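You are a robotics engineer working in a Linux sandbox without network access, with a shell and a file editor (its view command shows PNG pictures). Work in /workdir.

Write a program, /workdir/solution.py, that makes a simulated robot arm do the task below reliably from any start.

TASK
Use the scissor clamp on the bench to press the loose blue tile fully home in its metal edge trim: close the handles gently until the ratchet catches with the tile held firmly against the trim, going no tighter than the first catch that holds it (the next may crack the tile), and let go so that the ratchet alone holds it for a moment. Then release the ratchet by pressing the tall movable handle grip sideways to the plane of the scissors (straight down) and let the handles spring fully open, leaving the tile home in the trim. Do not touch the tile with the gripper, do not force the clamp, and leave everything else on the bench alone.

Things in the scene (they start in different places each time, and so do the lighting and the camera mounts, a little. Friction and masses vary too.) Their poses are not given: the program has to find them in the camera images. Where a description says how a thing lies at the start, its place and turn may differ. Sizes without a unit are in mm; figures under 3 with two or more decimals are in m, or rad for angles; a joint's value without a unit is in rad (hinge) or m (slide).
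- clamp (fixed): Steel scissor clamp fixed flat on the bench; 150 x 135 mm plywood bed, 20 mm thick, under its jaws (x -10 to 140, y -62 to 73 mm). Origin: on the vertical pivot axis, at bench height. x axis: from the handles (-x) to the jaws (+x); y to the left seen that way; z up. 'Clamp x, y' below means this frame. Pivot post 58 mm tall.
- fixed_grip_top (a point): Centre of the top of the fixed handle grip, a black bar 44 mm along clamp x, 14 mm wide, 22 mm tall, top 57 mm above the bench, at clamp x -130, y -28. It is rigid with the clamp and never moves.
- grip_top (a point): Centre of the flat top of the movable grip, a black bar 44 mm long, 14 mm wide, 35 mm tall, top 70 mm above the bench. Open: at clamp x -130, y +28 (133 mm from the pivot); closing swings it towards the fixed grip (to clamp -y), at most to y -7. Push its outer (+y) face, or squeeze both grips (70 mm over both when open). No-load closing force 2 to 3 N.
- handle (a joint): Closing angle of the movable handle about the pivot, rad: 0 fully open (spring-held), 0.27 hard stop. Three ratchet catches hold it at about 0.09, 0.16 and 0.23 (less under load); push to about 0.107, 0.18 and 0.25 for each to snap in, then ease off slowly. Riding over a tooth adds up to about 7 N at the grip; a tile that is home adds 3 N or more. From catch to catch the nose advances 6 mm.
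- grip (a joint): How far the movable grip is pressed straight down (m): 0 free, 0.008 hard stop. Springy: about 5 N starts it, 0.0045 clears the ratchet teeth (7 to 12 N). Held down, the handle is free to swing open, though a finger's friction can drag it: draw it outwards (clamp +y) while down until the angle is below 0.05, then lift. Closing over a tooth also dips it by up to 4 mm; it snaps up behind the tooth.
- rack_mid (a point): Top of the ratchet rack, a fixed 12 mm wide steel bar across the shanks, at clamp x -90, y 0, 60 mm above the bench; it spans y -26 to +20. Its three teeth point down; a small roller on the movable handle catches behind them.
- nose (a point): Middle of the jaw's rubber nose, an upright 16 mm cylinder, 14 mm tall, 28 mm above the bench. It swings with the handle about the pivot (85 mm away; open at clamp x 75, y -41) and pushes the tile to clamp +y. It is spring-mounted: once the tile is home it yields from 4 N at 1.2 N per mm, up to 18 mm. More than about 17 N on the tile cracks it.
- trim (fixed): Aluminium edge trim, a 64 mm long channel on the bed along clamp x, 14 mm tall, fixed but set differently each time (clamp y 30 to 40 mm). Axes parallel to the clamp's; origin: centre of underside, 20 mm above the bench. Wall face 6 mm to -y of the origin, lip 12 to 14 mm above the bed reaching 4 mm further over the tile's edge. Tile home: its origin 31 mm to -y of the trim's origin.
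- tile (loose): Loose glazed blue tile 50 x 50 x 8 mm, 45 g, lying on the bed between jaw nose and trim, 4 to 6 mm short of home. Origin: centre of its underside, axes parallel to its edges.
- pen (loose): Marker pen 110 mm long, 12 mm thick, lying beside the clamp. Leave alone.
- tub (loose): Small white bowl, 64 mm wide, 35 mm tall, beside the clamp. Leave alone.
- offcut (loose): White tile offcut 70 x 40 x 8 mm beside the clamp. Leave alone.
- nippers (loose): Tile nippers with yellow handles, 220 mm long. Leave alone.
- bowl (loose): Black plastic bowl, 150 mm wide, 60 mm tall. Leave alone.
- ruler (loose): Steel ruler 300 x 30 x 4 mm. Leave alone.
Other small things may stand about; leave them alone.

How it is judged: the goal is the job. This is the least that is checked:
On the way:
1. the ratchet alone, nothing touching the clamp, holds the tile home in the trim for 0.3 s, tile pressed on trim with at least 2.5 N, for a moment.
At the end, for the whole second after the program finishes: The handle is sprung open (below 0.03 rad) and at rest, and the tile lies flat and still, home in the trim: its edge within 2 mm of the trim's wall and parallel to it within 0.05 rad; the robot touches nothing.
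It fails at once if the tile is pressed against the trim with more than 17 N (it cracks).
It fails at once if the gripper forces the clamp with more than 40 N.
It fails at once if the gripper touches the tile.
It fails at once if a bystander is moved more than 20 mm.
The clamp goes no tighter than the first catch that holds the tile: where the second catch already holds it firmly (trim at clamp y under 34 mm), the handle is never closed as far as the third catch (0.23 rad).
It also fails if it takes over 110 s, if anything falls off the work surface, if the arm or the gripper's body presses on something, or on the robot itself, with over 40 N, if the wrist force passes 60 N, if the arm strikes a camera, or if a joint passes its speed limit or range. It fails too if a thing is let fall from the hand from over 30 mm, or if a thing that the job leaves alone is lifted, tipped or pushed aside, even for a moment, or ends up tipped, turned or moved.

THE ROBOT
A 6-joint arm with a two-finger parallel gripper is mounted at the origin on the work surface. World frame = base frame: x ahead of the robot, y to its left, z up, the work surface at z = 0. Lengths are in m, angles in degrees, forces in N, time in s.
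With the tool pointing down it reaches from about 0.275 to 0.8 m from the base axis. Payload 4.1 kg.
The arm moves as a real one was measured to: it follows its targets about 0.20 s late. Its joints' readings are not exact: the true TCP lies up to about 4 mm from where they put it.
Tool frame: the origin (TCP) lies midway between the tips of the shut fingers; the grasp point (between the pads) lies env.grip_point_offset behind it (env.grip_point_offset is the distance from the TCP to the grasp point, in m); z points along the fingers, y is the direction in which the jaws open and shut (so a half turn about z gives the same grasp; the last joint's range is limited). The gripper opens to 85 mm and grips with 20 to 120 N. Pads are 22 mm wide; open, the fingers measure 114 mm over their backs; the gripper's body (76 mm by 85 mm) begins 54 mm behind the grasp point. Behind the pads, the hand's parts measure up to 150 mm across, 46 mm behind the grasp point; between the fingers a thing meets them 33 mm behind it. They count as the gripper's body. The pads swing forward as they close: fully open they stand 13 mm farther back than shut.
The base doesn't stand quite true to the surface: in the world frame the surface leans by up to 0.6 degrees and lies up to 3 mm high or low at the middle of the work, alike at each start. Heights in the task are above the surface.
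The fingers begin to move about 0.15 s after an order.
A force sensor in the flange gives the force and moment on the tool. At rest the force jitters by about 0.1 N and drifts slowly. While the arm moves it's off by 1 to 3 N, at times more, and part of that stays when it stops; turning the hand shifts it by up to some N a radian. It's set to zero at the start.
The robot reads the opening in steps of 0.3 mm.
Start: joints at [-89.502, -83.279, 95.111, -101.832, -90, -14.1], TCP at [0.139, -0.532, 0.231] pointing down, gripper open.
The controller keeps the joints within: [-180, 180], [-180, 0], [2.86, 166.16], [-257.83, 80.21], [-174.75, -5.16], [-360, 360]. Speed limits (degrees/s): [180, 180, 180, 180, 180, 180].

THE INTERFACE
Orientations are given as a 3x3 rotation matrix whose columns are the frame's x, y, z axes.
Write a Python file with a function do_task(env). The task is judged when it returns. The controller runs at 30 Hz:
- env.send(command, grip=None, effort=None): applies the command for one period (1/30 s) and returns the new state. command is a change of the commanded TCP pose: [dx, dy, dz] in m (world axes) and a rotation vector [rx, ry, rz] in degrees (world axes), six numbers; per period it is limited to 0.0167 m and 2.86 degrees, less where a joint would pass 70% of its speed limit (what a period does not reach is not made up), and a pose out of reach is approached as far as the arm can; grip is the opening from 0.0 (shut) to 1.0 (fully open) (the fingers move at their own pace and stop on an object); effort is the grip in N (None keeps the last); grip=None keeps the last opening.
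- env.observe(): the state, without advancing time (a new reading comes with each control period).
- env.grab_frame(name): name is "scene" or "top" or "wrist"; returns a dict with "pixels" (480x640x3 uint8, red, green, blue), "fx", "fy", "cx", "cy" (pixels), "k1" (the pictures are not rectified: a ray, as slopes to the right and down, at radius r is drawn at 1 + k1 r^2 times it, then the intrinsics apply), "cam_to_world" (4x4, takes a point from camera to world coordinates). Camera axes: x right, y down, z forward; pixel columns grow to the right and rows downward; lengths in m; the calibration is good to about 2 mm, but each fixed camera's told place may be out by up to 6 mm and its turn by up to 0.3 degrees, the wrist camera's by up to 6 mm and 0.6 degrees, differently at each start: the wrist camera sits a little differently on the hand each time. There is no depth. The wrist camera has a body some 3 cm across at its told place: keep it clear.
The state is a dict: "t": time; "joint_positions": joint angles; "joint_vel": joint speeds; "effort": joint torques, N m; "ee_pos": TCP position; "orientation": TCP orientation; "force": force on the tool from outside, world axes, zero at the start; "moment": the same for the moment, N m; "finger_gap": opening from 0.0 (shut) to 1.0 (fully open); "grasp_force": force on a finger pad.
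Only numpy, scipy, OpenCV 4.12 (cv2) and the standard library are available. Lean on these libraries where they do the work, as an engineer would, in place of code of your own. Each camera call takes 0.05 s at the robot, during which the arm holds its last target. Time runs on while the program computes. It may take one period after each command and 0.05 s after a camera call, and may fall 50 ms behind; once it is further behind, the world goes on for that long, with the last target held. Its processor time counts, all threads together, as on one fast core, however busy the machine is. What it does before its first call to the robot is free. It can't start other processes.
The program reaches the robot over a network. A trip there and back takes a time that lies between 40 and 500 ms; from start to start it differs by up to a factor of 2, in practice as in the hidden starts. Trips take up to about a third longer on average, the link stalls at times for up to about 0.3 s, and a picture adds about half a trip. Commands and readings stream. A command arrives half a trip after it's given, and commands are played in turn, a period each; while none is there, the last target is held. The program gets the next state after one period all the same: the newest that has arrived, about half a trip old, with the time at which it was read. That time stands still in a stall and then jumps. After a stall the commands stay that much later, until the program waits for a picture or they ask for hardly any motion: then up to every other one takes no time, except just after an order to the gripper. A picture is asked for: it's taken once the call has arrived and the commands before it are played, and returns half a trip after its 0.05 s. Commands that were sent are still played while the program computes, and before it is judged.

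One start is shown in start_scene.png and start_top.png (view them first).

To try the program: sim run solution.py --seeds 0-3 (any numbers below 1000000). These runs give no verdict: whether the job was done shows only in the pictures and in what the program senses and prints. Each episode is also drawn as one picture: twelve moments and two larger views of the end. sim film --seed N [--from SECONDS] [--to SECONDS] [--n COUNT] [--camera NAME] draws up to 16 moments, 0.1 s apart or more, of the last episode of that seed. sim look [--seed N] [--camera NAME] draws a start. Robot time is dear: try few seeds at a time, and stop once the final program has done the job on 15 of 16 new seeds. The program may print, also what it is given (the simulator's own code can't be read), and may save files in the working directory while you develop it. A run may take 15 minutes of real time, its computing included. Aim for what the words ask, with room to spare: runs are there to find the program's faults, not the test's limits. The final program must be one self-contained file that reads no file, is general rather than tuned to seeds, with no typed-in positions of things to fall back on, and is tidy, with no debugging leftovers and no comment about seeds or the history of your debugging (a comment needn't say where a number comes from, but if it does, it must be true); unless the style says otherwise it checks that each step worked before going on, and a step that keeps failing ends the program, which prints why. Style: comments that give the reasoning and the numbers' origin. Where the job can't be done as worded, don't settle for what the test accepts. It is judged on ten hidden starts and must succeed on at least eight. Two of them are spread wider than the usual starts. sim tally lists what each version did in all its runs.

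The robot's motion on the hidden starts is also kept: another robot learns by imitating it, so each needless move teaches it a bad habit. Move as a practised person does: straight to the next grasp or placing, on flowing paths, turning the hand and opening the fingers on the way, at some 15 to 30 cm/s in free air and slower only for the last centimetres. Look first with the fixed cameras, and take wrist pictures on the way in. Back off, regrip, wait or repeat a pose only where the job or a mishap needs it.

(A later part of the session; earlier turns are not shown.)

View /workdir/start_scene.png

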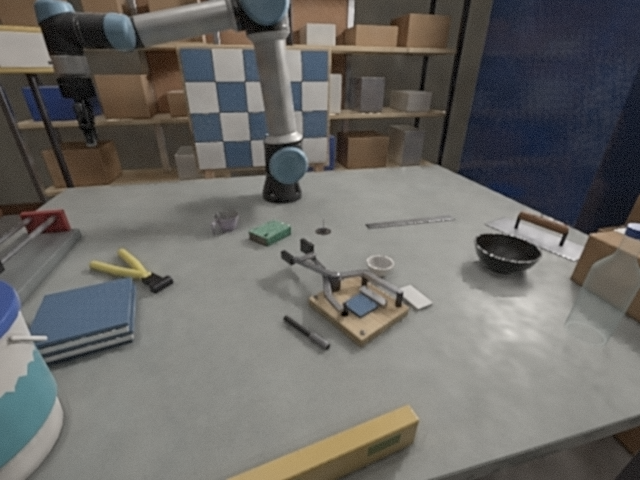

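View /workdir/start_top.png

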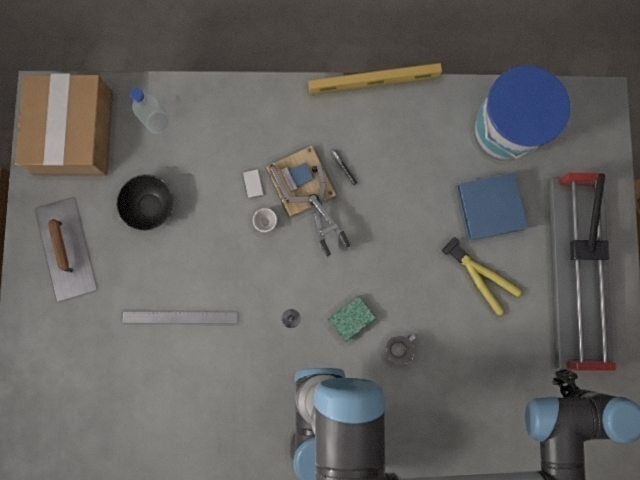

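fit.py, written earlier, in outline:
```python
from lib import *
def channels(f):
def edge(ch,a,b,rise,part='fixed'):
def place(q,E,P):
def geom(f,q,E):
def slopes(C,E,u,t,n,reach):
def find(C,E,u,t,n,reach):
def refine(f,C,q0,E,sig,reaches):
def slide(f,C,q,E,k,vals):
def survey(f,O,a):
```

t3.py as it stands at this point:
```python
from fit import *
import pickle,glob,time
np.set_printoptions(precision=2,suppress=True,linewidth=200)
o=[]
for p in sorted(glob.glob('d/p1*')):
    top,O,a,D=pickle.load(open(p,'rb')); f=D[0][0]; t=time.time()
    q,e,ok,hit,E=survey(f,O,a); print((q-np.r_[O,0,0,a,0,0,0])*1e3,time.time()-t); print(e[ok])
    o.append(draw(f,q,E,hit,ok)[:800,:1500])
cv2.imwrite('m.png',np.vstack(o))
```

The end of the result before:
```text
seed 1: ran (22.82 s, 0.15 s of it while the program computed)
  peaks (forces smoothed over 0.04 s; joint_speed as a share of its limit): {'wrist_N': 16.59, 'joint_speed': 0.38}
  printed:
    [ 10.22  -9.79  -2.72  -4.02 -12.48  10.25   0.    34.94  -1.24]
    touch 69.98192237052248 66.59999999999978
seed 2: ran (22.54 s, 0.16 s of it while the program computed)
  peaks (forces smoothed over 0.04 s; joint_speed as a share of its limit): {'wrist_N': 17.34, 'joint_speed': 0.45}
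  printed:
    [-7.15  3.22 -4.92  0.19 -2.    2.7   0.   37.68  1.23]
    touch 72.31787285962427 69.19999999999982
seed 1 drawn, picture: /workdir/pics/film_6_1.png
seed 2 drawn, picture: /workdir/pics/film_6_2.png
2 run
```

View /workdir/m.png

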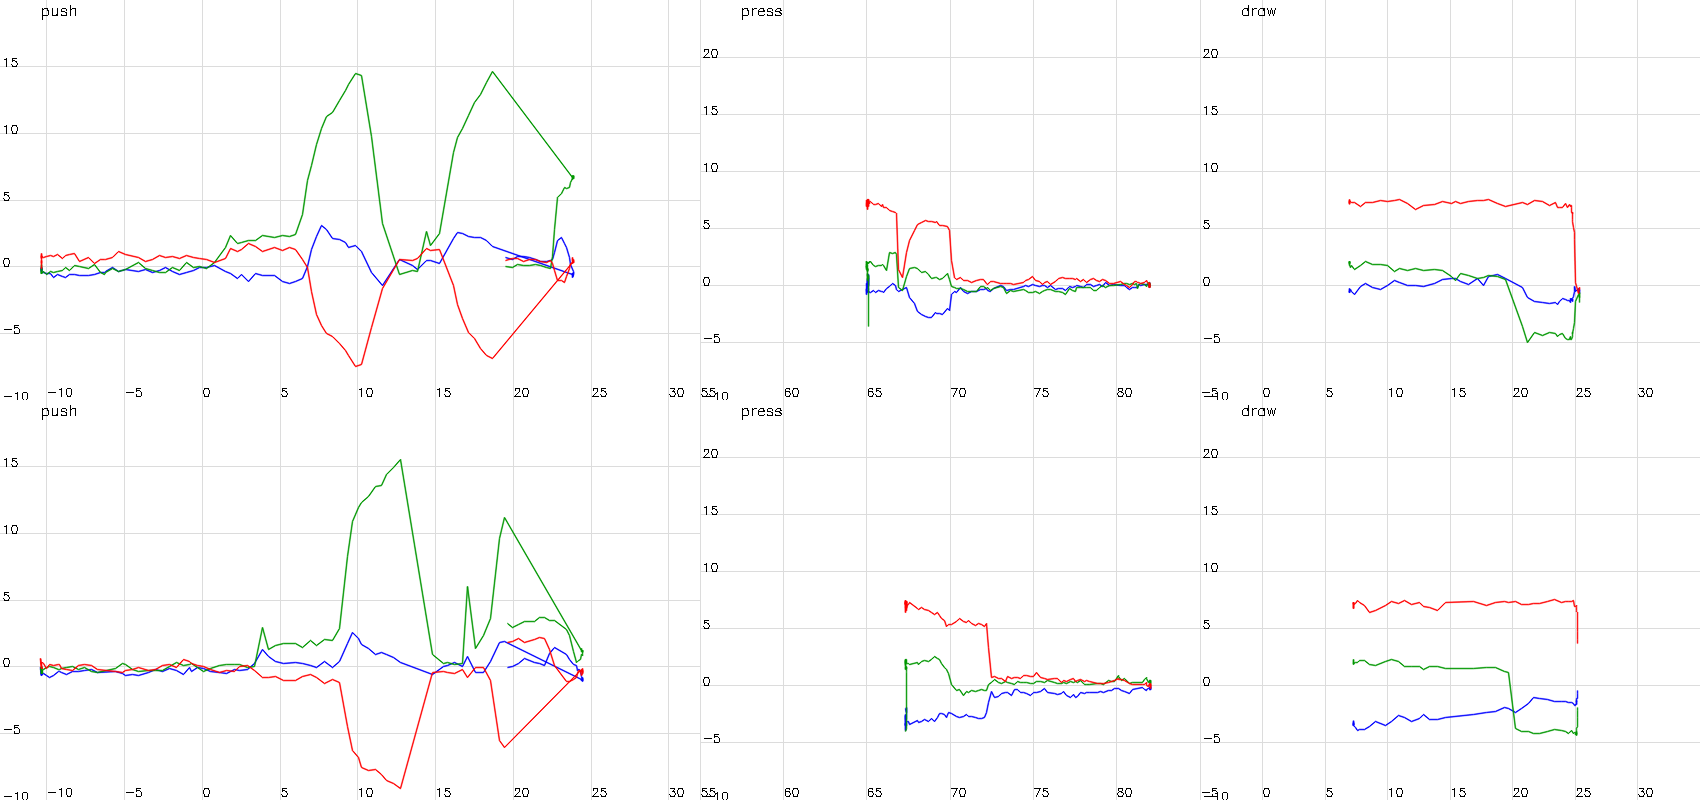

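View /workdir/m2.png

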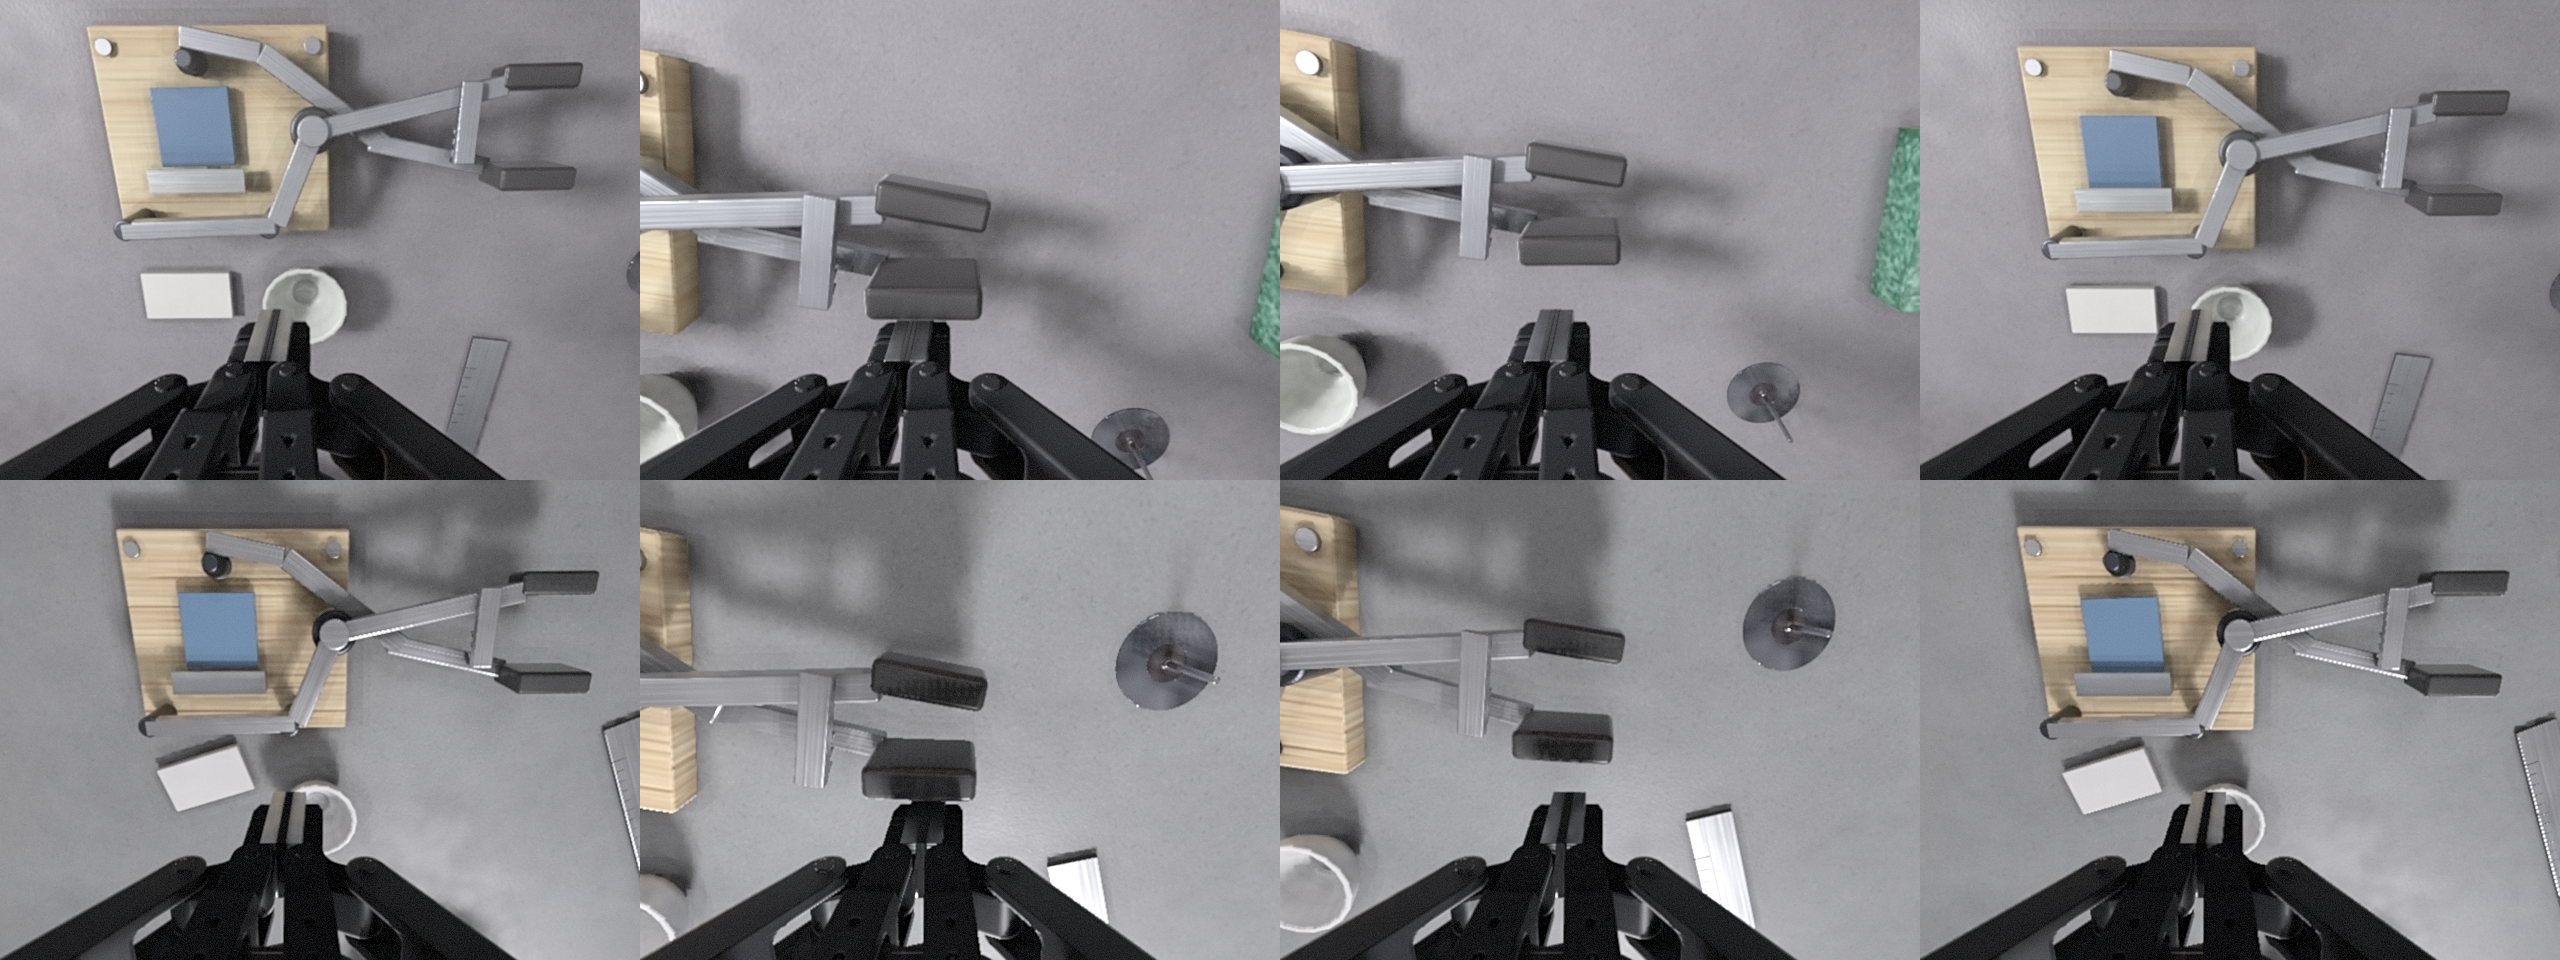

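```bash
cd /workdir; cat > t3.py <<'E'
from fit import *
import pickle,glob,time
np.set_printoptions(precision=2,suppress=True,linewidth=200)
o=[]
for p in sorted(glob.glob('d/p2*')):
  top,O,a,D,q,L=pickle.load(open(p,'rb'))
  for f in (D[0][0],D[3][0]):
    q,e,ok,hit,E=survey(f,O,a); print((q-np.r_[O,0,0,a,0,0,0])*1e3); print(e[ok])
    o.append(draw(f,q,E,hit,ok)[50:800,230:1850])
cv2.imwrite('m.png',np.vstack([o[0],o[2],o[3]]))
E
python3 t3.py
```

View /workdir/m.png

```text
[ 10.22  -9.79  -2.72  -4.02 -12.48  10.25   0.    34.94  -1.24]
[ 0.13  0.08  0.07  0.07  0.03  0.06  0.13  0.08  0.12  0.13  0.07  0.11  0.04  0.26  0.42 -0.31 -0.34 -0.34 -0.3  -0.25 -0.28 -0.2  -0.16 -0.06 -0.13 -0.33  0.1   0.01 -0.07 -0.09  0.01 -0.29 -0.04
 -0.12 -0.1   0.06  0.15  0.01  0.34  0.03  0.07 -0.05  0.09  0.16  0.09  0.09 -0.03 -0.56  0.23  0.28 -0.33  0.3  -0.17 -0.53 -0.41 -0.09 -0.14 -0.14  0.01  0.04 -0.09  0.46  0.49  0.49  0.55  0.57
  0.81  0.83  0.18  0.17  0.52  0.29 -0.62 -0.86 -0.88 -0.16 -0.16  0.32  0.41  0.35  0.3   0.02  0.06  0.1   0.18 -0.38 -0.44  0.11  0.   -0.05  0.09 -0.04 -0.23  0.31 -0.26 -0.11  0.06  0.1  -0.68
 -0.23 -0.14 -0.05  0.01  0.18  0.22  0.46]
[10.22 -9.81 -2.65 -3.04 -8.66 10.03 -0.   35.06  3.79]
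[ 0.08  0.15  0.11  0.17  0.1   0.15  0.1   0.1   0.1  -0.    0.07  0.03  0.07  0.05  0.08 -0.14 -0.31 -0.17 -0.15 -0.11 -0.19 -0.04 -0.03 -0.04  0.01 -0.01  0.32 -0.   -0.09 -0.08 -0.24 -0.23 -0.22
  0.05  0.04 -0.    0.03  0.05  0.19 -0.25 -0.1   0.08  0.09  0.    0.18  0.14  0.04 -0.51  0.06  0.1   0.06  0.44 -0.23 -0.14 -0.3  -0.14 -0.03 -0.    0.01  0.01  0.02  0.64  0.68  0.77  0.92  0.91
  0.91  0.91  0.14  0.13  0.16  0.14  0.08  0.04  0.03  0.09 -0.08  0.12  0.15  0.11  0.04  0.04  0.03  0.04  0.07 -0.13 -0.39  0.01  0.03 -0.    0.03  0.    0.02  0.01 -0.04 -0.08 -0.03  0.07  0.03
 -0.   -0.02 -0.03  0.02  0.    0.02 -0.02]
[-7.15  3.22 -4.92  0.19 -2.    2.7   0.   37.68  1.23]
[-0.03 -0.01 -0.09  0.01  0.13  0.17  0.44  0.49  0.33  0.22  0.19  0.19  0.08  0.16  0.15 -0.05  0.03 -0.14 -0.25 -0.29 -0.32  0.25  0.34  0.34  0.5  -0.19  0.22  0.22 -0.09 -0.08 -0.09  0.01 -0.3
  0.03 -0.02 -0.01 -0.07  0.02  0.12 -0.06 -0.15 -0.07 -0.1   0.02 -0.1   0.15  0.09  0.17  0.21  0.08 -0.06 -0.26  0.01 -0.02 -0.05 -0.24 -0.08 -0.04  0.08 -0.01  0.03  1.47  1.43  1.44  1.42  1.32
  1.18  1.1   0.15  0.19  0.35  0.38  0.48  0.46 -0.37  0.19 -0.    0.42  0.29  0.27 -0.03 -0.25 -0.26 -0.25 -0.33  0.16 -0.05  0.04  0.02  0.04  0.1   0.04 -0.02 -0.03 -0.06 -0.01  0.02 -0.16 -0.1
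 -0.07 -0.04 -0.05 -0.04  0.01  0.1   0.22]
[-7.2   3.19 -5.16 -1.38 -5.48  2.66  0.   37.8   4.66]
[ 0.22  0.28  0.29  0.06  0.28  0.39  0.42  0.32  0.37  0.3   0.13 -0.17  0.07 -0.05  0.08 -0.13 -0.29 -0.35 -0.26 -0.23 -0.14  0.13  0.15  0.16  0.18 -0.28  0.23  0.01 -0.12 -0.13 -0.16 -0.12 -0.03
  0.04 -0.    0.02  0.18  0.01  0.05 -0.11 -0.01 -0.15 -0.1  -0.06 -0.06  0.29  0.26 -0.06 -0.04 -0.01 -0.16 -0.36  0.08 -0.04 -0.16 -0.26  0.2  -0.09 -0.02 -0.14 -0.21  1.05  1.    1.    1.    0.97
  0.98  0.99 -0.06 -0.1  -0.06 -0.08 -0.14 -0.11 -0.19 -0.04 -0.28  0.2   0.33  0.44  0.43  0.38  0.38  0.14  0.37 -0.1  -0.37  0.05 -0.03  0.02  0.   -0.01 -0.05 -0.01  0.03  0.02 -0.02  0.   -1.21
 -0.51 -0.36 -0.36  0.43  0.67  0.69  1.25]
```

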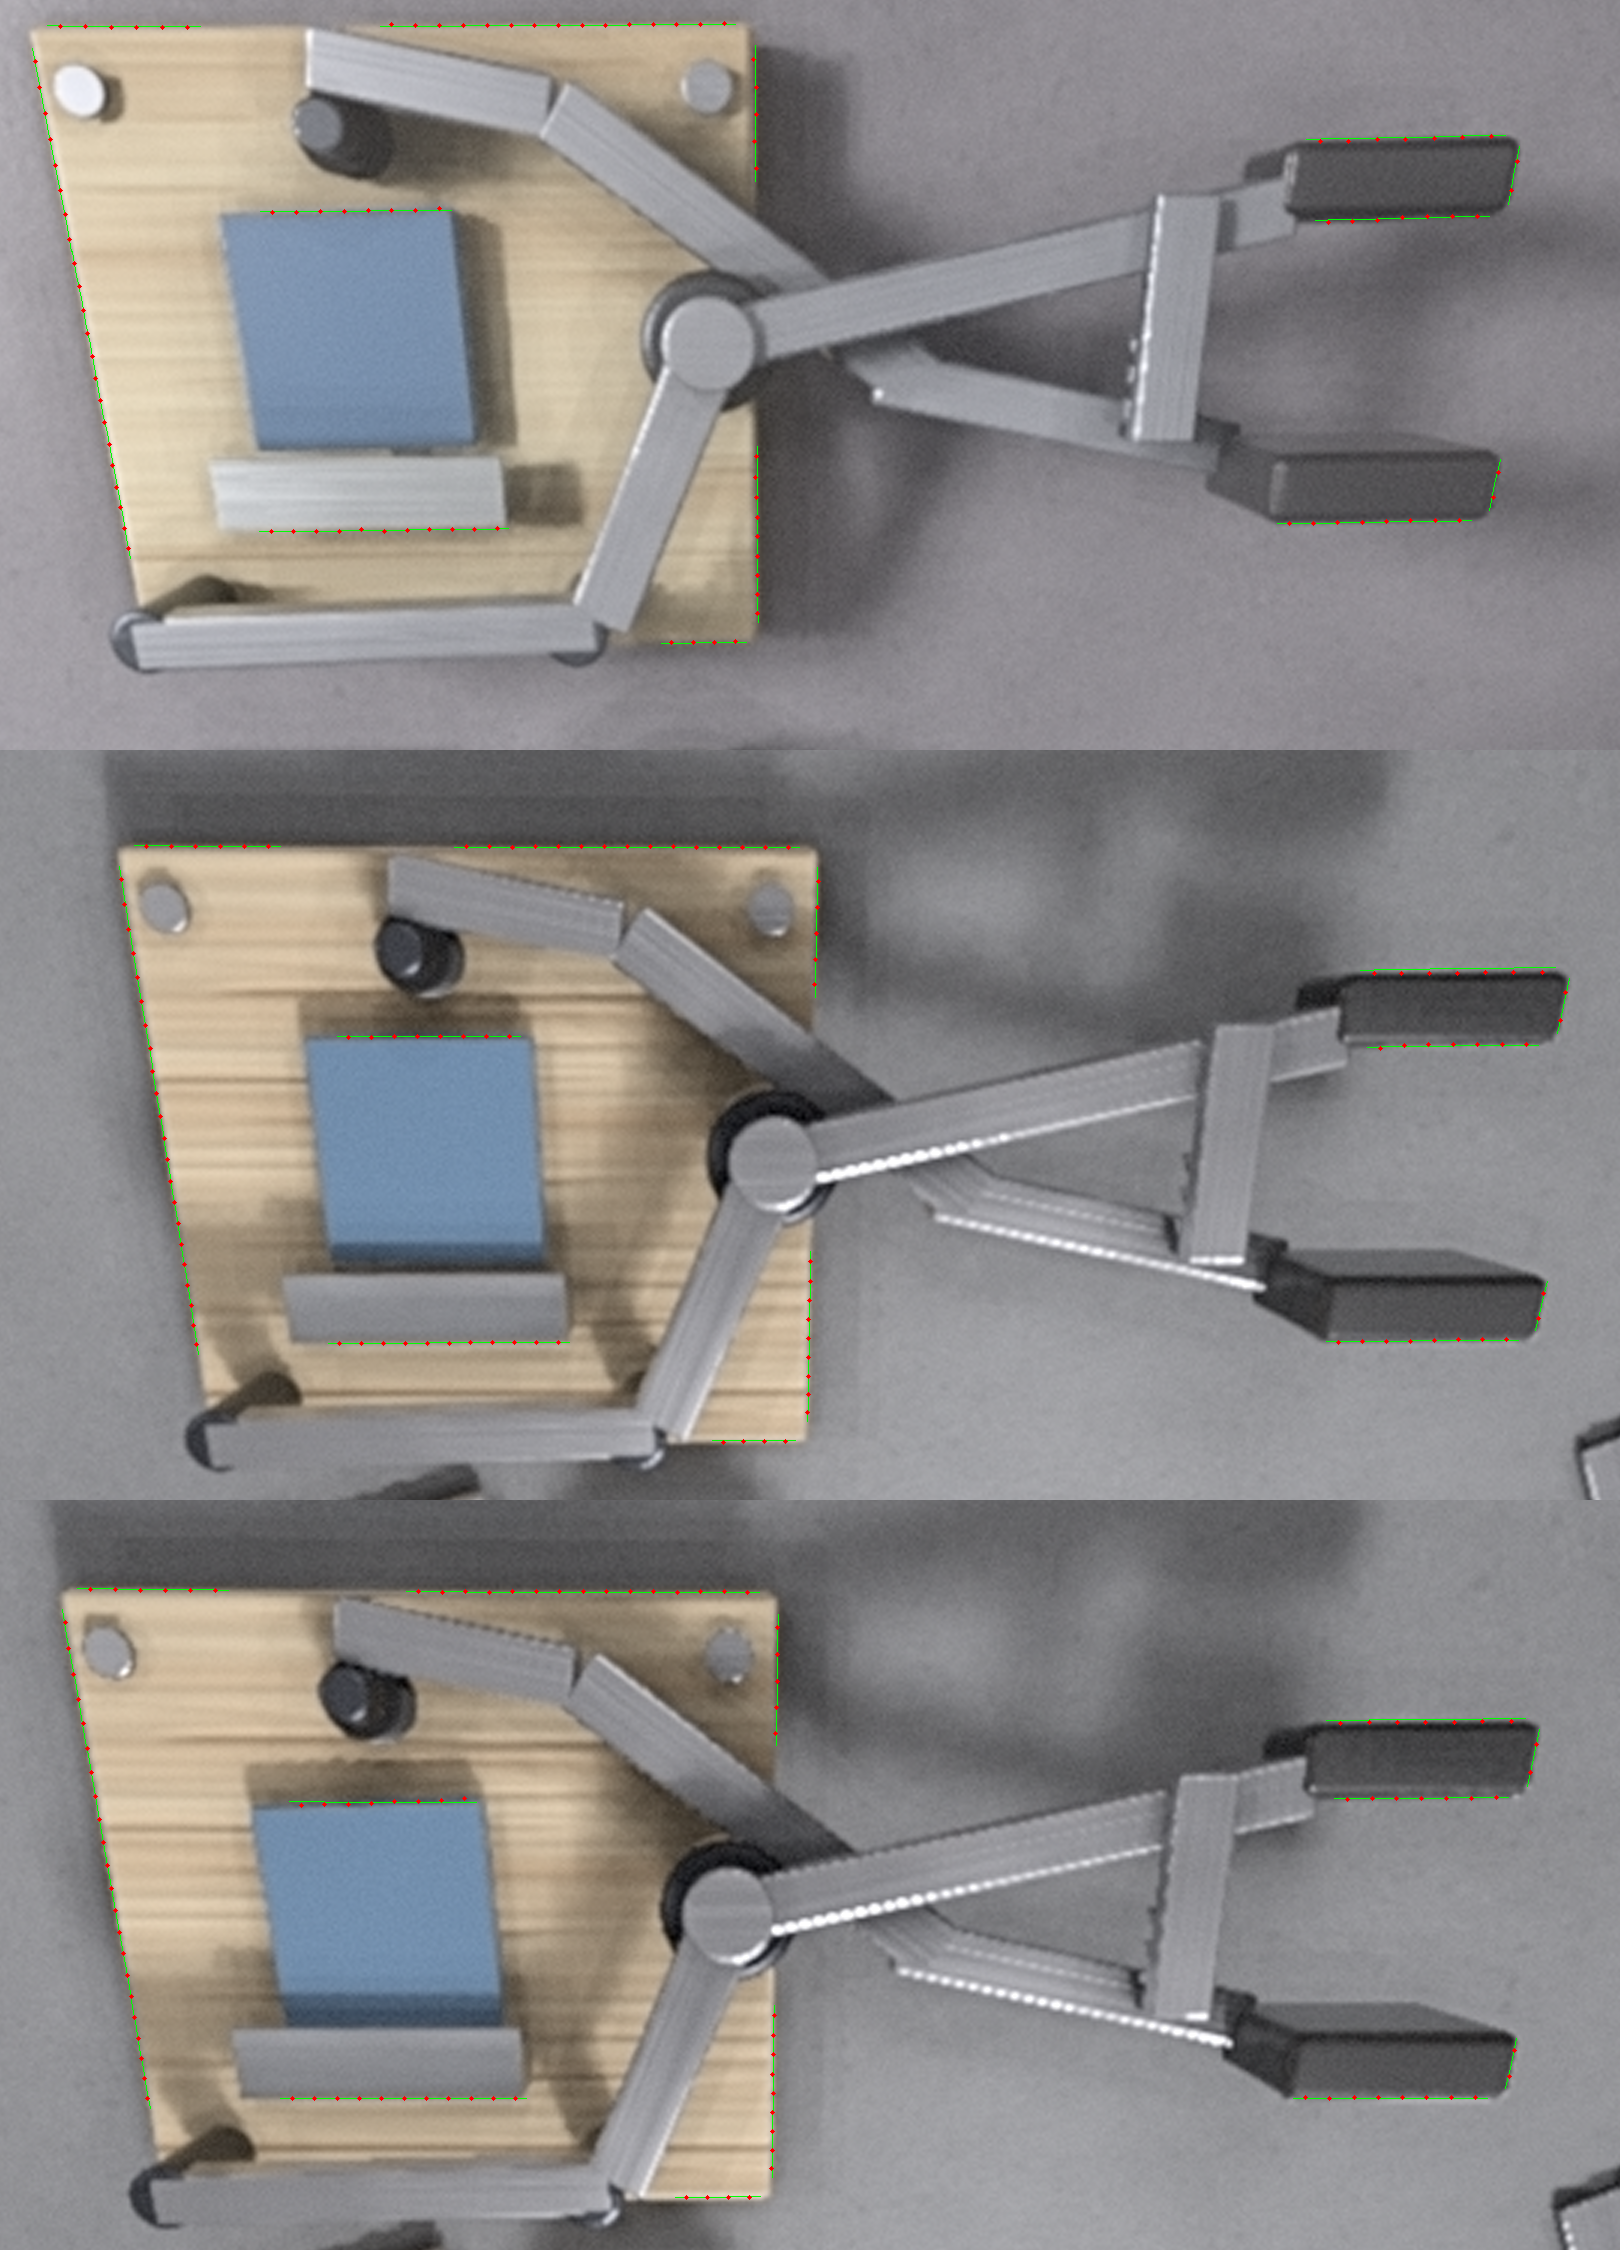

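```bash
cd /workdir; cat > solution.py <<'E'
"""Press the tile home with the ratchet clamp, let the ratchet hold it, then release it.

The overhead camera finds the clamp. One wrist picture on the way in gives its exact pose and
the trim's place, which decides the catch. The shut fingers then serve as one stiff fingertip:
they push the movable grip round to that catch, let go, press it down and draw it open.

The wrist camera's mount may be out by 6 mm, but the catches need about 1 mm, so the last
millimetres come from touch. Readings arrive about half a second after the command that caused
them, so no move stops "on contact": the place of a contact is read from the record, and the
rest of the move is measured from there.

Units are m, rad, N and s; the clamp's dimensions, from the task description, are typed in mm.
"""
from collections import namedtuple
from dataclasses import dataclass, replace

import cv2
import numpy as np
from scipy.interpolate import BPoly
from scipy.optimize import least_squares
from scipy.spatial.transform import Rotation

MM = 1e-3
DT = 1 / 30
ATTEMPTS = 3

# --- The clamp ---
LEVER = 130 * MM                  # pivot to the middle of the grip, along the grip
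CATCHES = (0.09, 0.16, 0.23)      # handle angles at which the ratchet holds
TILE_HOME = 31 * MM               # tile origin to trim origin when the tile is home
# The second catch is firm for a trim under y = 34 mm, and by the nose's geometry it stops
# pressing at 35.5 mm. Dividing in between leaves room for the camera's error on both sides.
SECOND_CATCH_LIMIT = 34.6 * MM
# A catch snaps in about 0.02 rad past its angle. A little more allows for the error of touch
# and stays well short of the next tooth's crest and of the hard stop (0.27).
OVERTRAVEL = 0.025
PRESS_DEPTH = 6.2 * MM            # midway between clearing the teeth (4.5) and the stop (8)

# --- Places of the TCP, in mm in the frame that swings with the handle ---
VIEW = (15, 60, 150)      # camera over the bed's near edge, whole clamp in sight
PUSH = (-130, 46, 57)     # grip's outer face (35) + half a pad (11); 13 mm below the grip's top
ASIDE = (-130, 51, 81)    # let go, with the grip in sight of the camera
PRESS = (-130, 31, 70)    # on the grip's top, 3 mm outward, the way it slips when it comes free
CLEARANCE = 10 * MM       # covers the wrist camera's 6 mm and 0.6 degrees

# --- Speeds and forces ---
FREE_SPEED = 0.28
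ACCELERATION = 0.6
PUSH_SPEED = 0.012
PRESS_SPEED = 0.009
DRAW_SPEED = 0.04
FORCE_LIMIT = 30.0        # back off before the 40 N that count as forcing the clamp


class TaskError(Exception):
    """A step failed in a way that the program cannot put right."""


def rot_z(angle):
    return Rotation.from_euler("z", angle).as_matrix()


@dataclass(frozen=True)
class Clamp:
    """Pose of the clamp in the world and the state of its parts."""
    x: float
    y: float
    z: float
    yaw: float
    roll: float = 0.0
    pitch: float = 0.0
    handle: float = 0.0
    trim_y: float = 35 * MM
    tile_y: float = 0.0
    tile_turn: float = 0.0

    @property
    def origin(self):
        return np.array([self.x, self.y, self.z])

    def hand(self, place, angle=0.0):
        """Hand pose (x, y, z, yaw) at `place` (mm) with the handle's frame swung by `angle`.

        Tool x points to clamp -y: the fingers push with their edges, the direction in which
        their linkage cannot give, and the camera looks at the grips from in front of them.
        """
        yaw = self.yaw + angle
        return np.r_[self.origin + rot_z(yaw) @ np.multiply(place, MM), yaw - np.pi / 2]

    def tile_squeeze(self):
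        """How far the nose's spring is pushed back by a tile that is home."""
        nose_front = (rot_z(self.handle) @ [75, -41, 0])[1] * MM + 8 * MM
        return nose_front - (self.trim_y - TILE_HOME - 25 * MM)


# ---------------------------------------------------------------- vision

class Picture:
    """A camera frame as "warm" (red minus blue: plywood +, steel 0, tile -) and "light"."""

    def __init__(self, env, camera):
        self.frame = env.grab_frame(camera)
        rgb = cv2.GaussianBlur(self.frame["pixels"].astype(np.float32), (0, 0), 0.8)
        self.warm = rgb[..., 0] - rgb[..., 2]
        self.light = rgb.mean(axis=2)
        # Areas are compared by ratios, which do not depend on how bright the lamps are.
        self.relative_warm = self.warm / (3 * self.light + 24)
        self.log_light = np.log(self.light + 8)

    def project(self, points):
        f = self.frame
        local = (points - f["cam_to_world"][:3, 3]) @ f["cam_to_world"][:3, :3]
        ray = local[..., :2] / local[..., 2:]
        ray = ray * (1 + f["k1"] * (ray ** 2).sum(axis=-1, keepdims=True))
        return ray * [f["fx"], f["fy"]] + [f["cx"], f["cy"]]


def sample(image, pixels):
    return cv2.remap(image, pixels.astype(np.float32), None, cv2.INTER_LINEAR,
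                     borderMode=cv2.BORDER_REPLICATE)


def patch(x0, x1, y0, y1, z, step):
    """Points (m) on a level grid given in mm."""
    x, y = np.meshgrid(np.arange(x0, x1 + 0.01, step), np.arange(y0, y1 + 0.01, step))
    return np.c_[x.ravel(), y.ravel(), np.full(x.size, z)] * MM


def outside(points, x0, x1, y0, y1):
    x, y = points[:, 0] / MM, points[:, 1] / MM
    return points[(x < x0) | (x > x1) | (y < y0) | (y > y1)]


TILE_CENTRE = np.array([75 * MM, 0, 0])   # roughly: in front of the nose
ON_BED = outside(patch(-5, 135, -57, 68, 20, 7), 50, 100, -25, 25)
OFF_BED = outside(patch(-24, 154, -76, 87, 20, 7), -14, 144, -66, 77)
ON_GRIPS = np.r_[patch(-148, -112, 25, 31, 70, 6), patch(-148, -112, -31, -25, 57, 6)]
OFF_GRIPS = np.concatenate([patch(-148, -112, y, y, 60, 6) for y in (-46, -10, 10, 46)])


def match_areas(picture, guess, turns, reach, step):
    """Best (score, clamp) near `guess` by "warm bed, dark grips". Turns in degrees, rest in mm."""
    centres = (guess.origin + rot_z(guess.yaw) @ TILE_CENTRE
               + patch(-reach, reach, -reach, reach, 0, step))
    results = []
    for yaw in guess.yaw + np.radians(turns):
        turn = rot_z(yaw)
        origins = centres - turn @ TILE_CENTRE

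        def mean(image, points):
            return sample(image, picture.project(origins[:, None] + points @ turn.T)).mean(axis=1)

        # The grips are about 0.5 darker in log light and the bed 0.1 warmer: 0.2 evens that out.
        score = (mean(picture.relative_warm, ON_BED) - mean(picture.relative_warm, OFF_BED)
                 + 0.2 * (mean(picture.log_light, OFF_GRIPS) - mean(picture.log_light, ON_GRIPS)))
        results.append((score.max(), Clamp(*origins[score.argmax()], yaw)))
    return max(results, key=lambda result: result[0])


def find_clamp(env):
    """Rough pose from overhead: look for blue ringed by plywood, then try every turn there."""
    cell = 3 * MM
    bench = np.dstack(np.meshgrid(np.arange(0.2, 0.95, cell), np.arange(-0.6, 0.6, cell),
                                  [0.025], indexing="ij"))
    radius = np.hypot(*np.mgrid[-22:23, -22:23]) * cell
    ring = ((radius > 40 * MM) & (radius < 62 * MM)).astype(np.float32)
    for _ in range(ATTEMPTS):
        picture = Picture(env, "top")
        warm = sample(picture.relative_warm, picture.project(bench))
        warm -= np.median(warm)
        response = np.minimum(cv2.filter2D(warm, -1, ring / ring.sum()), -cv2.blur(warm, (11, 11)))
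        for _ in range(3):
            x, y, _ = bench[np.unravel_index(response.argmax(), response.shape)]
            guess = Clamp(x - TILE_CENTRE[0], y, 0.0, 0.0)
            _, guess = match_areas(picture, guess, np.arange(-180, 180, 6), 10, 5)
            score, guess = match_areas(picture, guess, np.arange(-4, 5), 4.5, 1.5)
            if score > 0.08:    # the clamp scores 0.12 or more
                return guess
            response[np.hypot(bench[..., 0] - x, bench[..., 1] - y) < 0.08] = -1
    raise TaskError("the overhead camera does not show the clamp")


# A piece of an outline, about 5 mm long: `rise` is the direction in which `channel` grows.
Edge = namedtuple("Edge", "part channel middle along rise")


def outline(part, channel, start, end, height, rise):
    start, end = np.r_[start, height] * MM, np.r_[end, height] * MM
    count = max(2, round(np.linalg.norm(end - start) / (5 * MM)))
    along = (end - start) / count
    return [Edge(part, channel, start + (i + 0.5) * along, along, np.r_[rise, 0] * MM)
            for i in range(count)]


# Only top edges that the camera sees against their background, and that no jaw covers.
BED = (outline("frame", "warm", (-6, -62), (68, -62), 20, (0, 1))
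       + outline("frame", "warm", (105, -62), (136, -62), 20, (0, 1))
       + outline("frame", "warm", (-7, 73), (14, 73), 20, (0, -1))
       + outline("frame", "warm", (140, -58), (140, 50), 20, (-1, 0))
       + outline("frame", "warm", (-10, -58), (-10, -32), 20, (1, 0))
       + outline("frame", "warm", (-10, 25), (-10, 68), 20, (1, 0)))
# The grips' edges are rounded, so their outline lies a little below their tops.
FIXED_GRIP = (outline("frame", "light", (-149, -21), (-116, -21), 56.5, (0, 1))
              + outline("frame", "light", (-152, -33), (-152, -23), 56.5, (-1, 0)))
GRIP = (outline("handle", "light", (-149, 35), (-111, 35), 69.5, (0, 1))
        + outline("handle", "light", (-152, 23), (-152, 33), 69.5, (-1, 0)))
# The trim's back edge mirrors its wall face (checked against a tile that was home).
TRIM = outline("trim", "warm", (58, 6), (102, 6), 34, (0, 1))
TILE = outline("tile", "warm", (62, -25), (98, -25), 28, (0, -1))


class Outlines:
    """Fits a set of model edges to one picture."""

    def __init__(self, picture, edges):
        self.picture = picture
        self.part, self.channel, self.middle, self.along, self.rise = map(np.array, zip(*edges))

    def pixels(self, clamp, offset=0.0):
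        points = self.middle + offset
        handle, tile = self.part == "handle", self.part == "tile"
        points[handle] = points[handle] @ rot_z(clamp.handle).T
        points[self.part == "trim", 1] += clamp.trim_y
        points[tile, 1] += clamp.tile_y + clamp.tile_turn * (points[tile, 0] - 80 * MM)
        turn = Rotation.from_euler("xyz", [clamp.roll, clamp.pitch, clamp.yaw])
        return self.picture.project(clamp.origin + turn.apply(points))

    def slopes(self, clamp, reach):
        """Each piece's pixel and normal, and its channel's slope every half pixel along that."""
        middle = self.pixels(clamp)
        along = self.pixels(clamp, self.along) - middle
        normal = along[:, ::-1] * [1, -1] / np.linalg.norm(along, axis=1, keepdims=True)
        normal *= np.sign(((self.pixels(clamp, self.rise) - middle) * normal).sum(axis=1))[:, None]
        steps = np.arange(-reach - 0.5, reach + 0.6, 0.5)
        profile = 0.0
        for share in np.linspace(-0.4, 0.4, 5):
            line = (middle + share * along)[:, None] + steps[:, None] * normal[:, None]
            profile += np.where(self.channel[:, None] == "warm", sample(self.picture.warm, line),
                                sample(self.picture.light, line)) / 5
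        return middle, normal, profile[:, 2:] - profile[:, :-2]

    def scan(self, clamp, field, values):
        """The clamp with that value of `field` which puts the edges on the steepest slope."""
        return max((replace(clamp, **{field: value}) for value in values),
                   key=lambda trial: np.median(self.slopes(trial, 0)[2]))

    def fit(self, guess, spread, reaches):
        """Refine the fields in `spread` (name: expected error), searching ever fewer pixels.

        Returns the clamp and the share of pieces found within a pixel, for the worst part.
        """
        def moved(shift):
            return replace(guess, **{name: getattr(guess, name) + size * value
                                     for (name, size), value in zip(spread.items(), shift)})

        shift = np.zeros(len(spread))
        rows = np.arange(len(self.part))
        for reach in reaches:
            middle, normal, slope = self.slopes(moved(shift), reach)
            peak = slope[:, 1:-1].argmax(axis=1) + 1
            before, top, after = (slope[rows, peak + i] for i in (-1, 0, 1))
            # A true peak of 2 grey levels per pixel stands out of the picture's noise.
            seen = (top > 2) & (top >= before) & (top >= after)
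            vertex = 0.5 * (before - after) / np.minimum(before - 2 * top + after, -1e-6)
            found = middle + ((peak + vertex) / 2 - reach)[:, None] * normal

            def misses(shift):
                return ((self.pixels(moved(shift)) - found) * normal).sum(axis=1)

            # 0.3 px, the scatter of a found edge, weighs the picture against the guess.
            shift = least_squares(lambda s: np.r_[misses(s)[seen], 0.3 * s], shift,
                                  loss="soft_l1", f_scale=0.5, max_nfev=12).x
        good = seen & (np.abs(misses(shift)) < 1)
        return moved(shift), min(good[self.part == part].mean() for part in set(self.part))


# Left alone, the handle is either open or on a catch.
RESTING_ANGLES = np.add.outer((0.0,) + CATCHES, np.arange(-0.02, 0.021, 0.004)).ravel()


def survey(env, guess):
    """From VIEW: the clamp's pose, the handle's angle and the places of trim and tile."""
    pose = dict(x=0.01, y=0.01, z=0.005, yaw=0.03, roll=0.01, pitch=0.01)
    parts = dict(handle=0.005, trim_y=0.005, tile_y=0.005, tile_turn=0.1)
    for _ in range(ATTEMPTS):
        picture = Picture(env, "wrist")
        # The two cameras' errors together can reach some 25 mm.
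        _, clamp = match_areas(picture, guess, (-2, 0, 2), 28, 4)
        clamp, _ = Outlines(picture, BED).fit(clamp, pose, (10, 4))
        clamp, _ = Outlines(picture, BED + FIXED_GRIP).fit(clamp, pose, (5,))
        clamp = Outlines(picture, GRIP).scan(clamp, "handle", RESTING_ANGLES)
        clamp = Outlines(picture, TRIM).scan(clamp, "trim_y", np.arange(26, 44, 0.5) * MM)
        clamp = Outlines(picture, TILE).scan(
            clamp, "tile_y", clamp.trim_y - TILE_HOME + np.arange(-12, 3, 0.5) * MM)
        everything = Outlines(picture, BED + FIXED_GRIP + GRIP + TRIM + TILE)
        clamp, agreement = everything.fit(clamp, {**pose, **parts}, (3, 2))
        if agreement >= 0.5:
            return clamp
    raise TaskError("the wrist pictures do not match the clamp's outline")


def see_handle(env, clamp):
    """From ASIDE: the handle's angle, measured against the fixed grip."""
    spread = dict(x=0.002, y=0.002, handle=0.02)
    for _ in range(ATTEMPTS):
        picture = Picture(env, "wrist")
        seen = Outlines(picture, GRIP).scan(clamp, "handle", RESTING_ANGLES)
        seen, agreement = Outlines(picture, FIXED_GRIP + GRIP).fit(seen, spread, (6, 2))
        if agreement >= 0.5:
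            return seen.handle
    raise TaskError("the wrist pictures do not show the grips")


# ---------------------------------------------------------------- motion

class Arm:
    """Streams hand poses (x, y, z, yaw); the fingers point down and are shut throughout."""

    def __init__(self, env):
        self.env = env
        self.state = env.observe()
        x_axis = self.state["orientation"][:, 0]
        self.target = np.r_[self.state["ee_pos"], np.arctan2(x_axis[1], x_axis[0])]

    def step(self, pose):
        """Command one period. Returns whether it brought a new reading (none in a stall)."""
        change = pose - self.target
        turn = (np.degrees(change[3]) + 180) % 360 - 180
        last_time = self.state["t"]
        self.state = self.env.send(np.r_[change[:3], 0, 0, turn], grip=0.0, effort=60)
        self.target = np.array(pose)
        return self.state["t"] > last_time

    def settle(self):
        """Let the arm, which follows 0.2 s late, come to rest for a picture."""
        for _ in range(8):
            self.step(self.target)

    def follow(self, path, speed, start_speed=0.0, end_speed=0.0):
        """Run along a dense list of poses, speeding up and slowing down smoothly."""
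        path = np.array(path)
        path[:, 3] = np.unwrap(path[:, 3])
        gaps = np.linalg.norm(np.diff(path[:, :3], axis=0), axis=1)
        distance = np.cumsum(gaps) - gaps / 2
        speeds = np.minimum(speed, np.sqrt(np.minimum(
            start_speed ** 2 + 2 * ACCELERATION * distance,
            end_speed ** 2 + 2 * ACCELERATION * (gaps.sum() - distance))))
        # The hand turns at most 1 rad/s, well within the 1.5 rad/s that commands may ask for.
        times = np.r_[0, np.cumsum(np.maximum(gaps / speeds, np.abs(np.diff(path[:, 3]))))]
        for time in np.linspace(0, times[-1], int(np.ceil(times[-1] / DT)) + 1)[1:]:
            self.step(np.array([np.interp(time, times, column) for column in path.T]))

    def glide(self, *controls, speed=FREE_SPEED, start_speed=0.0, end_speed=0.0):
        """One Bezier curve from here to the last pose, drawn towards the poses before it."""
        controls = np.array([self.target, *controls])
        controls[:, 3] = np.unwrap(controls[:, 3])
        curve = BPoly(controls[:, None], [0, 1])
        self.follow(curve(np.linspace(0, 1, 300)), speed, start_speed, end_speed)


def shifted(place, x=0.0, y=0.0, z=0.0):
    return np.add(place, (x, y, z))


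def grip_dip(angle):
    """How far (mm) the grip rides down on the second and third tooth at this handle angle.

    Pushed by a finger that keeps its height, a tooth takes 15 N, half of it friction, and the
    same friction can keep a loaded grip from snapping up. So the finger goes down and up with
    it. By the force record the ramp runs from 0.05 to 0.02 rad before the catch's angle.
    """
    return sum(np.interp(angle - catch, (-0.054, -0.02, -0.012, 0.02), (0, 4, 4, 0))
               for catch in CATCHES[1:])


def locate_contact(angles, forces):
    """The hand's angle at which it met the open grip, from a record up to the first tooth.

    Measured shape: 2.2 N from contact on, then a steep rise from 0.038 rad. Matching both steps
    still works when a stall of the link hides one of them.
    """
    candidates = np.arange(-1.2, 1.2, 0.005) * CLEARANCE / LEVER
    shape = np.interp(angles - candidates[:, None], (0, 0.004, 0.038, 0.046), (0, 2.2, 2.2, 6))
    cost = np.var(np.minimum(forces, 6) - shape, axis=1)
    return candidates[cost <= cost.min() * 1.02].mean()


class Job:
    """The steps of the task. `slack` is the hand's angle minus the handle's while they touch."""

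    def __init__(self, env):
        self.env = env
        self.clamp = find_clamp(env)
        self.arm = Arm(env)
        self.slack = None

    def hand(self, place, angle):
        return self.clamp.hand(place, angle + (self.slack or 0.0))

    def reading(self):
        """The hand's measured angle about the pivot (0 at PUSH) and its outward force."""
        local = (self.arm.state["ee_pos"] - self.clamp.origin) @ rot_z(self.clamp.yaw)
        angle = np.arctan2(PUSH[1], -PUSH[0]) - np.arctan2(local[1], -local[0])
        return angle, self.arm.state["force"] @ rot_z(self.clamp.yaw + angle)[:, 1]

    def guard(self):
        force = np.linalg.norm(self.arm.state["force"])
        if force > FORCE_LIMIT:
            self.retreat(f"the clamp resists with {force:.0f} N")

    def retreat(self, reason):
        """Give up with the hand clear: outward and up leads away from either kind of contact."""
        self.arm.glide(self.arm.target + np.r_[rot_z(self.clamp.yaw) @ [0, 0.03, 0.04], 0])
        raise TaskError(reason)

    def look(self):
        """Swing over the bench at the starting height, down to VIEW, and measure the clamp."""
        view = self.clamp.hand(VIEW)
        high = 0.25 * self.arm.target + 0.75 * view
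        high[2] = self.arm.target[2]
        self.arm.glide(high, view)
        self.arm.settle()
        self.clamp = survey(self.env, self.clamp)

    def feel_for_handle(self, angle):
        """Push on from `angle` until the first tooth is felt; sets `slack`, returns the angle."""
        angles, forces = [], []
        while True:
            # When the readings stall, wait rather than run on blind past the next tooth.
            angle = max(angle, min(angle + PUSH_SPEED * DT / LEVER, self.reading()[0] + 0.09))
            fresh = self.arm.step(self.clamp.hand(PUSH, angle))
            self.guard()
            measured, force = self.reading()
            if fresh and measured > -1.1 * CLEARANCE / LEVER:
                angles.append(measured)
                forces.append(force)
            if len(forces) > 5:
                load = np.array(forces) - np.median(forces[:5])
                if load[-2:].min() > 5:     # two readings, so that a bounce does not count
                    self.slack = locate_contact(np.array(angles), load)
                    return angle - self.slack
            if measured > CLEARANCE / LEVER + CATCHES[0]:
                self.retreat("the ratchet's first tooth was not felt")

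    def close(self, catch, overtravel):
        """Push the handle past `catch`, ease off and let go, ending at ASIDE."""
        gap = CLEARANCE if self.slack is None else 3 * MM
        angle = self.clamp.handle - gap / LEVER
        self.arm.glide(self.hand(shifted(PUSH, y=12, z=50), angle),
                       self.hand(shifted(PUSH, y=16), angle),
                       self.hand(PUSH, angle), speed=0.2, end_speed=PUSH_SPEED)
        if self.slack is None:
            angle = self.feel_for_handle(angle)

        # The hand turns with the handle, so that the finger lies flat on the grip.
        end, dip = catch + overtravel, 0.0
        while angle < end or dip > 0:
            angle = min(end, angle + PUSH_SPEED * DT / LEVER)
            dip += np.clip(grip_dip(min(angle, catch + 0.02)) * (angle < end) - dip, -0.6, 0.6)
            self.arm.step(self.hand(shifted(PUSH, z=-dip), angle))
            self.guard()

        # Rising while easing off, the finger's friction draws the roller up behind the tooth.
        self.arm.glide(self.hand(shifted(PUSH, z=2), catch - 0.01),
                       speed=PUSH_SPEED, end_speed=PUSH_SPEED)
        self.arm.glide(self.hand(shifted(ASIDE, z=-18), catch), self.hand(ASIDE, catch),
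                       speed=0.15, start_speed=PUSH_SPEED)

    def clamp_tile(self):
        """Close to the first catch that holds the tile, and see that it holds by itself.

        Letting go, looking and coming over the grip leave the ratchet alone for over a second.
        """
        catch = CATCHES[1] if self.clamp.trim_y < SECOND_CATCH_LIMIT else CATCHES[2]
        for attempt in range(ATTEMPTS):
            self.close(catch, OVERTRAVEL + 0.006 * attempt)
            self.arm.settle()
            self.clamp = replace(self.clamp, handle=see_handle(self.env, self.clamp))
            print(f"Trim at y = {self.clamp.trim_y / MM:.1f} mm, catch at {catch} rad: the handle "
                  f"rests at {self.clamp.handle:.3f} rad, the nose is pressed in "
                  f"{self.clamp.tile_squeeze() / MM:.1f} mm.")
            if self.clamp.handle > catch - 0.035:    # half the pitch of the teeth
                return
        raise TaskError("the ratchet does not catch")

    def release(self):
        """Press the grip down, draw it open, and rise to VIEW."""
        angle, height = self.clamp.handle, CLEARANCE / MM
        self.arm.glide(self.hand(shifted(PRESS, y=2, z=height + 8), angle),
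                       self.hand(shifted(PRESS, z=height), angle), speed=0.15, end_speed=PRESS_SPEED)

        # The command leads the last reading without contact by PRESS_DEPTH at most, so that it
        # cannot reach the grip's stop however late the readings come.
        depth, top = PRESS_DEPTH / MM, self.hand(PRESS, angle)[2]
        free_height, free_forces = np.inf, []
        while True:
            measured = (self.arm.state["ee_pos"][2] - top) / MM
            force = self.arm.state["force"][2]
            # Half the 5 N that start the grip down.
            if len(free_forces) > 3 and force - np.median(free_forces[-15:]) > 2.5:
                break
            if measured < -CLEARANCE / MM:
                self.retreat("the top of the grip was not felt")
            free_height = measured
            free_forces.append(force)
            height = min(height, max(height - PRESS_SPEED * DT / MM, free_height - depth))
            self.arm.step(self.hand(shifted(PRESS, z=height), angle))
            self.guard()
        pressed = shifted(PRESS, z=(free_height + measured) / 2 - depth)
        self.arm.follow(np.linspace(self.arm.target, self.hand(pressed, angle), 20),
                        PRESS_SPEED, PRESS_SPEED, PRESS_SPEED)

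        # The teeth are left behind at 0.05 rad; the spring does the last of the opening.
        self.arm.follow([self.hand(pressed, a) for a in np.linspace(angle, 0.02, 60)], DRAW_SPEED)
        self.arm.glide(self.hand(shifted(pressed, y=2, z=70), 0.02), self.clamp.hand(VIEW))

    def open_clamp(self):
        """Release the ratchet, and see that the handle is open."""
        for _ in range(ATTEMPTS):
            self.release()
            self.arm.settle()
            seen = survey(self.env, self.clamp)
            # The pose stays as it was, since `slack` was measured against it.
            self.clamp = replace(self.clamp, handle=seen.handle,
                                 tile_y=seen.tile_y - seen.trim_y + self.clamp.trim_y,
                                 tile_turn=seen.tile_turn)
            if seen.handle < 0.03:
                return
            print(f"The handle is still caught at {seen.handle:.3f} rad.")
        raise TaskError("the ratchet does not let go")

    def run(self):
        self.look()
        for _ in range(2):
            self.clamp_tile()
            self.open_clamp()
            gap = self.clamp.trim_y - TILE_HOME - self.clamp.tile_y
            print(f"Handle open ({self.clamp.handle:.3f} rad); the tile is {gap / MM:.1f} mm from "
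                  f"the wall, turned by {self.clamp.tile_turn:.3f} rad.")
            if gap < 1.5 * MM and abs(self.clamp.tile_turn) < 0.04:
                return
        raise TaskError("the tile does not stay home")


def do_task(env):
    try:
        Job(env).run()
    except TaskError as error:
        print(f"Stopped: {error}.")
E
cat > tail.py <<'E'

import pickle as _pk, time as _tm
class _Rec:
    def __init__(s,env): s.env=env; s.L=[]; s.F=[]; s.job=None; s.S=[]
    def observe(s): return s.env.observe()
    def send(s,c,**k):
        st=s.env.send(c,**k); s.L.append((np.array(c),st)); return st
    def grab_frame(s,n):
        f=s.env.grab_frame(n); s.F.append((n,len(s.L),f,s.job.clamp.__dict__.copy() if s.job else None)); return f
def do_task(env):
    r=_Rec(env); j=None
    try:
        j=r.job=Job(r); j.run()
    except TaskError as e: print('Stopped',e)
    finally:
        name='d/r_%d.pkl'%int(_tm.time()*1000); print(name,'slack mm',j and j.slack and round(j.slack*130,2))
        _pk.dump((r.L,r.F,j and j.clamp.__dict__.copy(),j and j.slack),open(name,'wb'))
E
cat > off.py <<'E'
import solution as S, pickle,glob,time,numpy as np
class Env:
    def __init__(s,f): s.f=f
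    def grab_frame(s,n): return s.f
fmt=lambda c:{k:round(float(v)*1e3,1) for k,v in c.__dict__.items()}
for p in sorted(glob.glob('d/p2*')):
    top,O,a,D,q,L=pickle.load(open(p,'rb')); t=time.time()
    g=S.find_clamp(Env(top)); t1=time.time(); c=S.survey(Env(D[0][0]),g); t2=time.time(); print(fmt(g),fmt(c),t1-t,t2-t1,sep='\n')
    print(S.see_handle(Env(D[2][0]),c)); print(fmt(S.survey(Env(D[3][0]),c)))
E
python3 off.py
```

```text
{'x': 616.0, 'y': 105.3, 'z': 0.0, 'yaw': 436.3, 'roll': 0.0, 'pitch': 0.0, 'handle': 0.0, 'trim_y': 35.0, 'tile_y': 0.0, 'tile_turn': 0.0}
{'x': 627.3, 'y': 95.5, 'z': -2.6, 'yaw': 446.9, 'roll': -4.9, 'pitch': -9.6, 'handle': 1.8, 'trim_y': 34.9, 'tile_y': -1.2, 'tile_turn': 18.7}
0.27011704444885254
0.2961282730102539
0.16466581289832827
{'x': 627.3, 'y': 95.5, 'z': -2.6, 'yaw': 446.7, 'roll': -1.8, 'pitch': -7.7, 'handle': 0.2, 'trim_y': 35.1, 'tile_y': 3.8, 'tile_turn': 2.0}
{'x': 571.5, 'y': 25.5, 'z': 0.0, 'yaw': -418.9, 'roll': 0.0, 'pitch': 0.0, 'handle': 0.0, 'trim_y': 35.0, 'tile_y': 0.0, 'tile_turn': 0.0}
{'x': 565.8, 'y': 26.7, 'z': -4.9, 'yaw': -415.9, 'roll': 2.3, 'pitch': -1.6, 'handle': -1.1, 'trim_y': 37.7, 'tile_y': 1.3, 'tile_turn': 10.1}
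0.28403139114379883
0.29340171813964844
0.0946039298927013
{'x': 565.8, 'y': 26.7, 'z': -5.0, 'yaw': -415.9, 'roll': -2.8, 'pitch': -3.6, 'handle': 2.5, 'trim_y': 37.8, 'tile_y': 4.9, 'tile_turn': 39.6}
```

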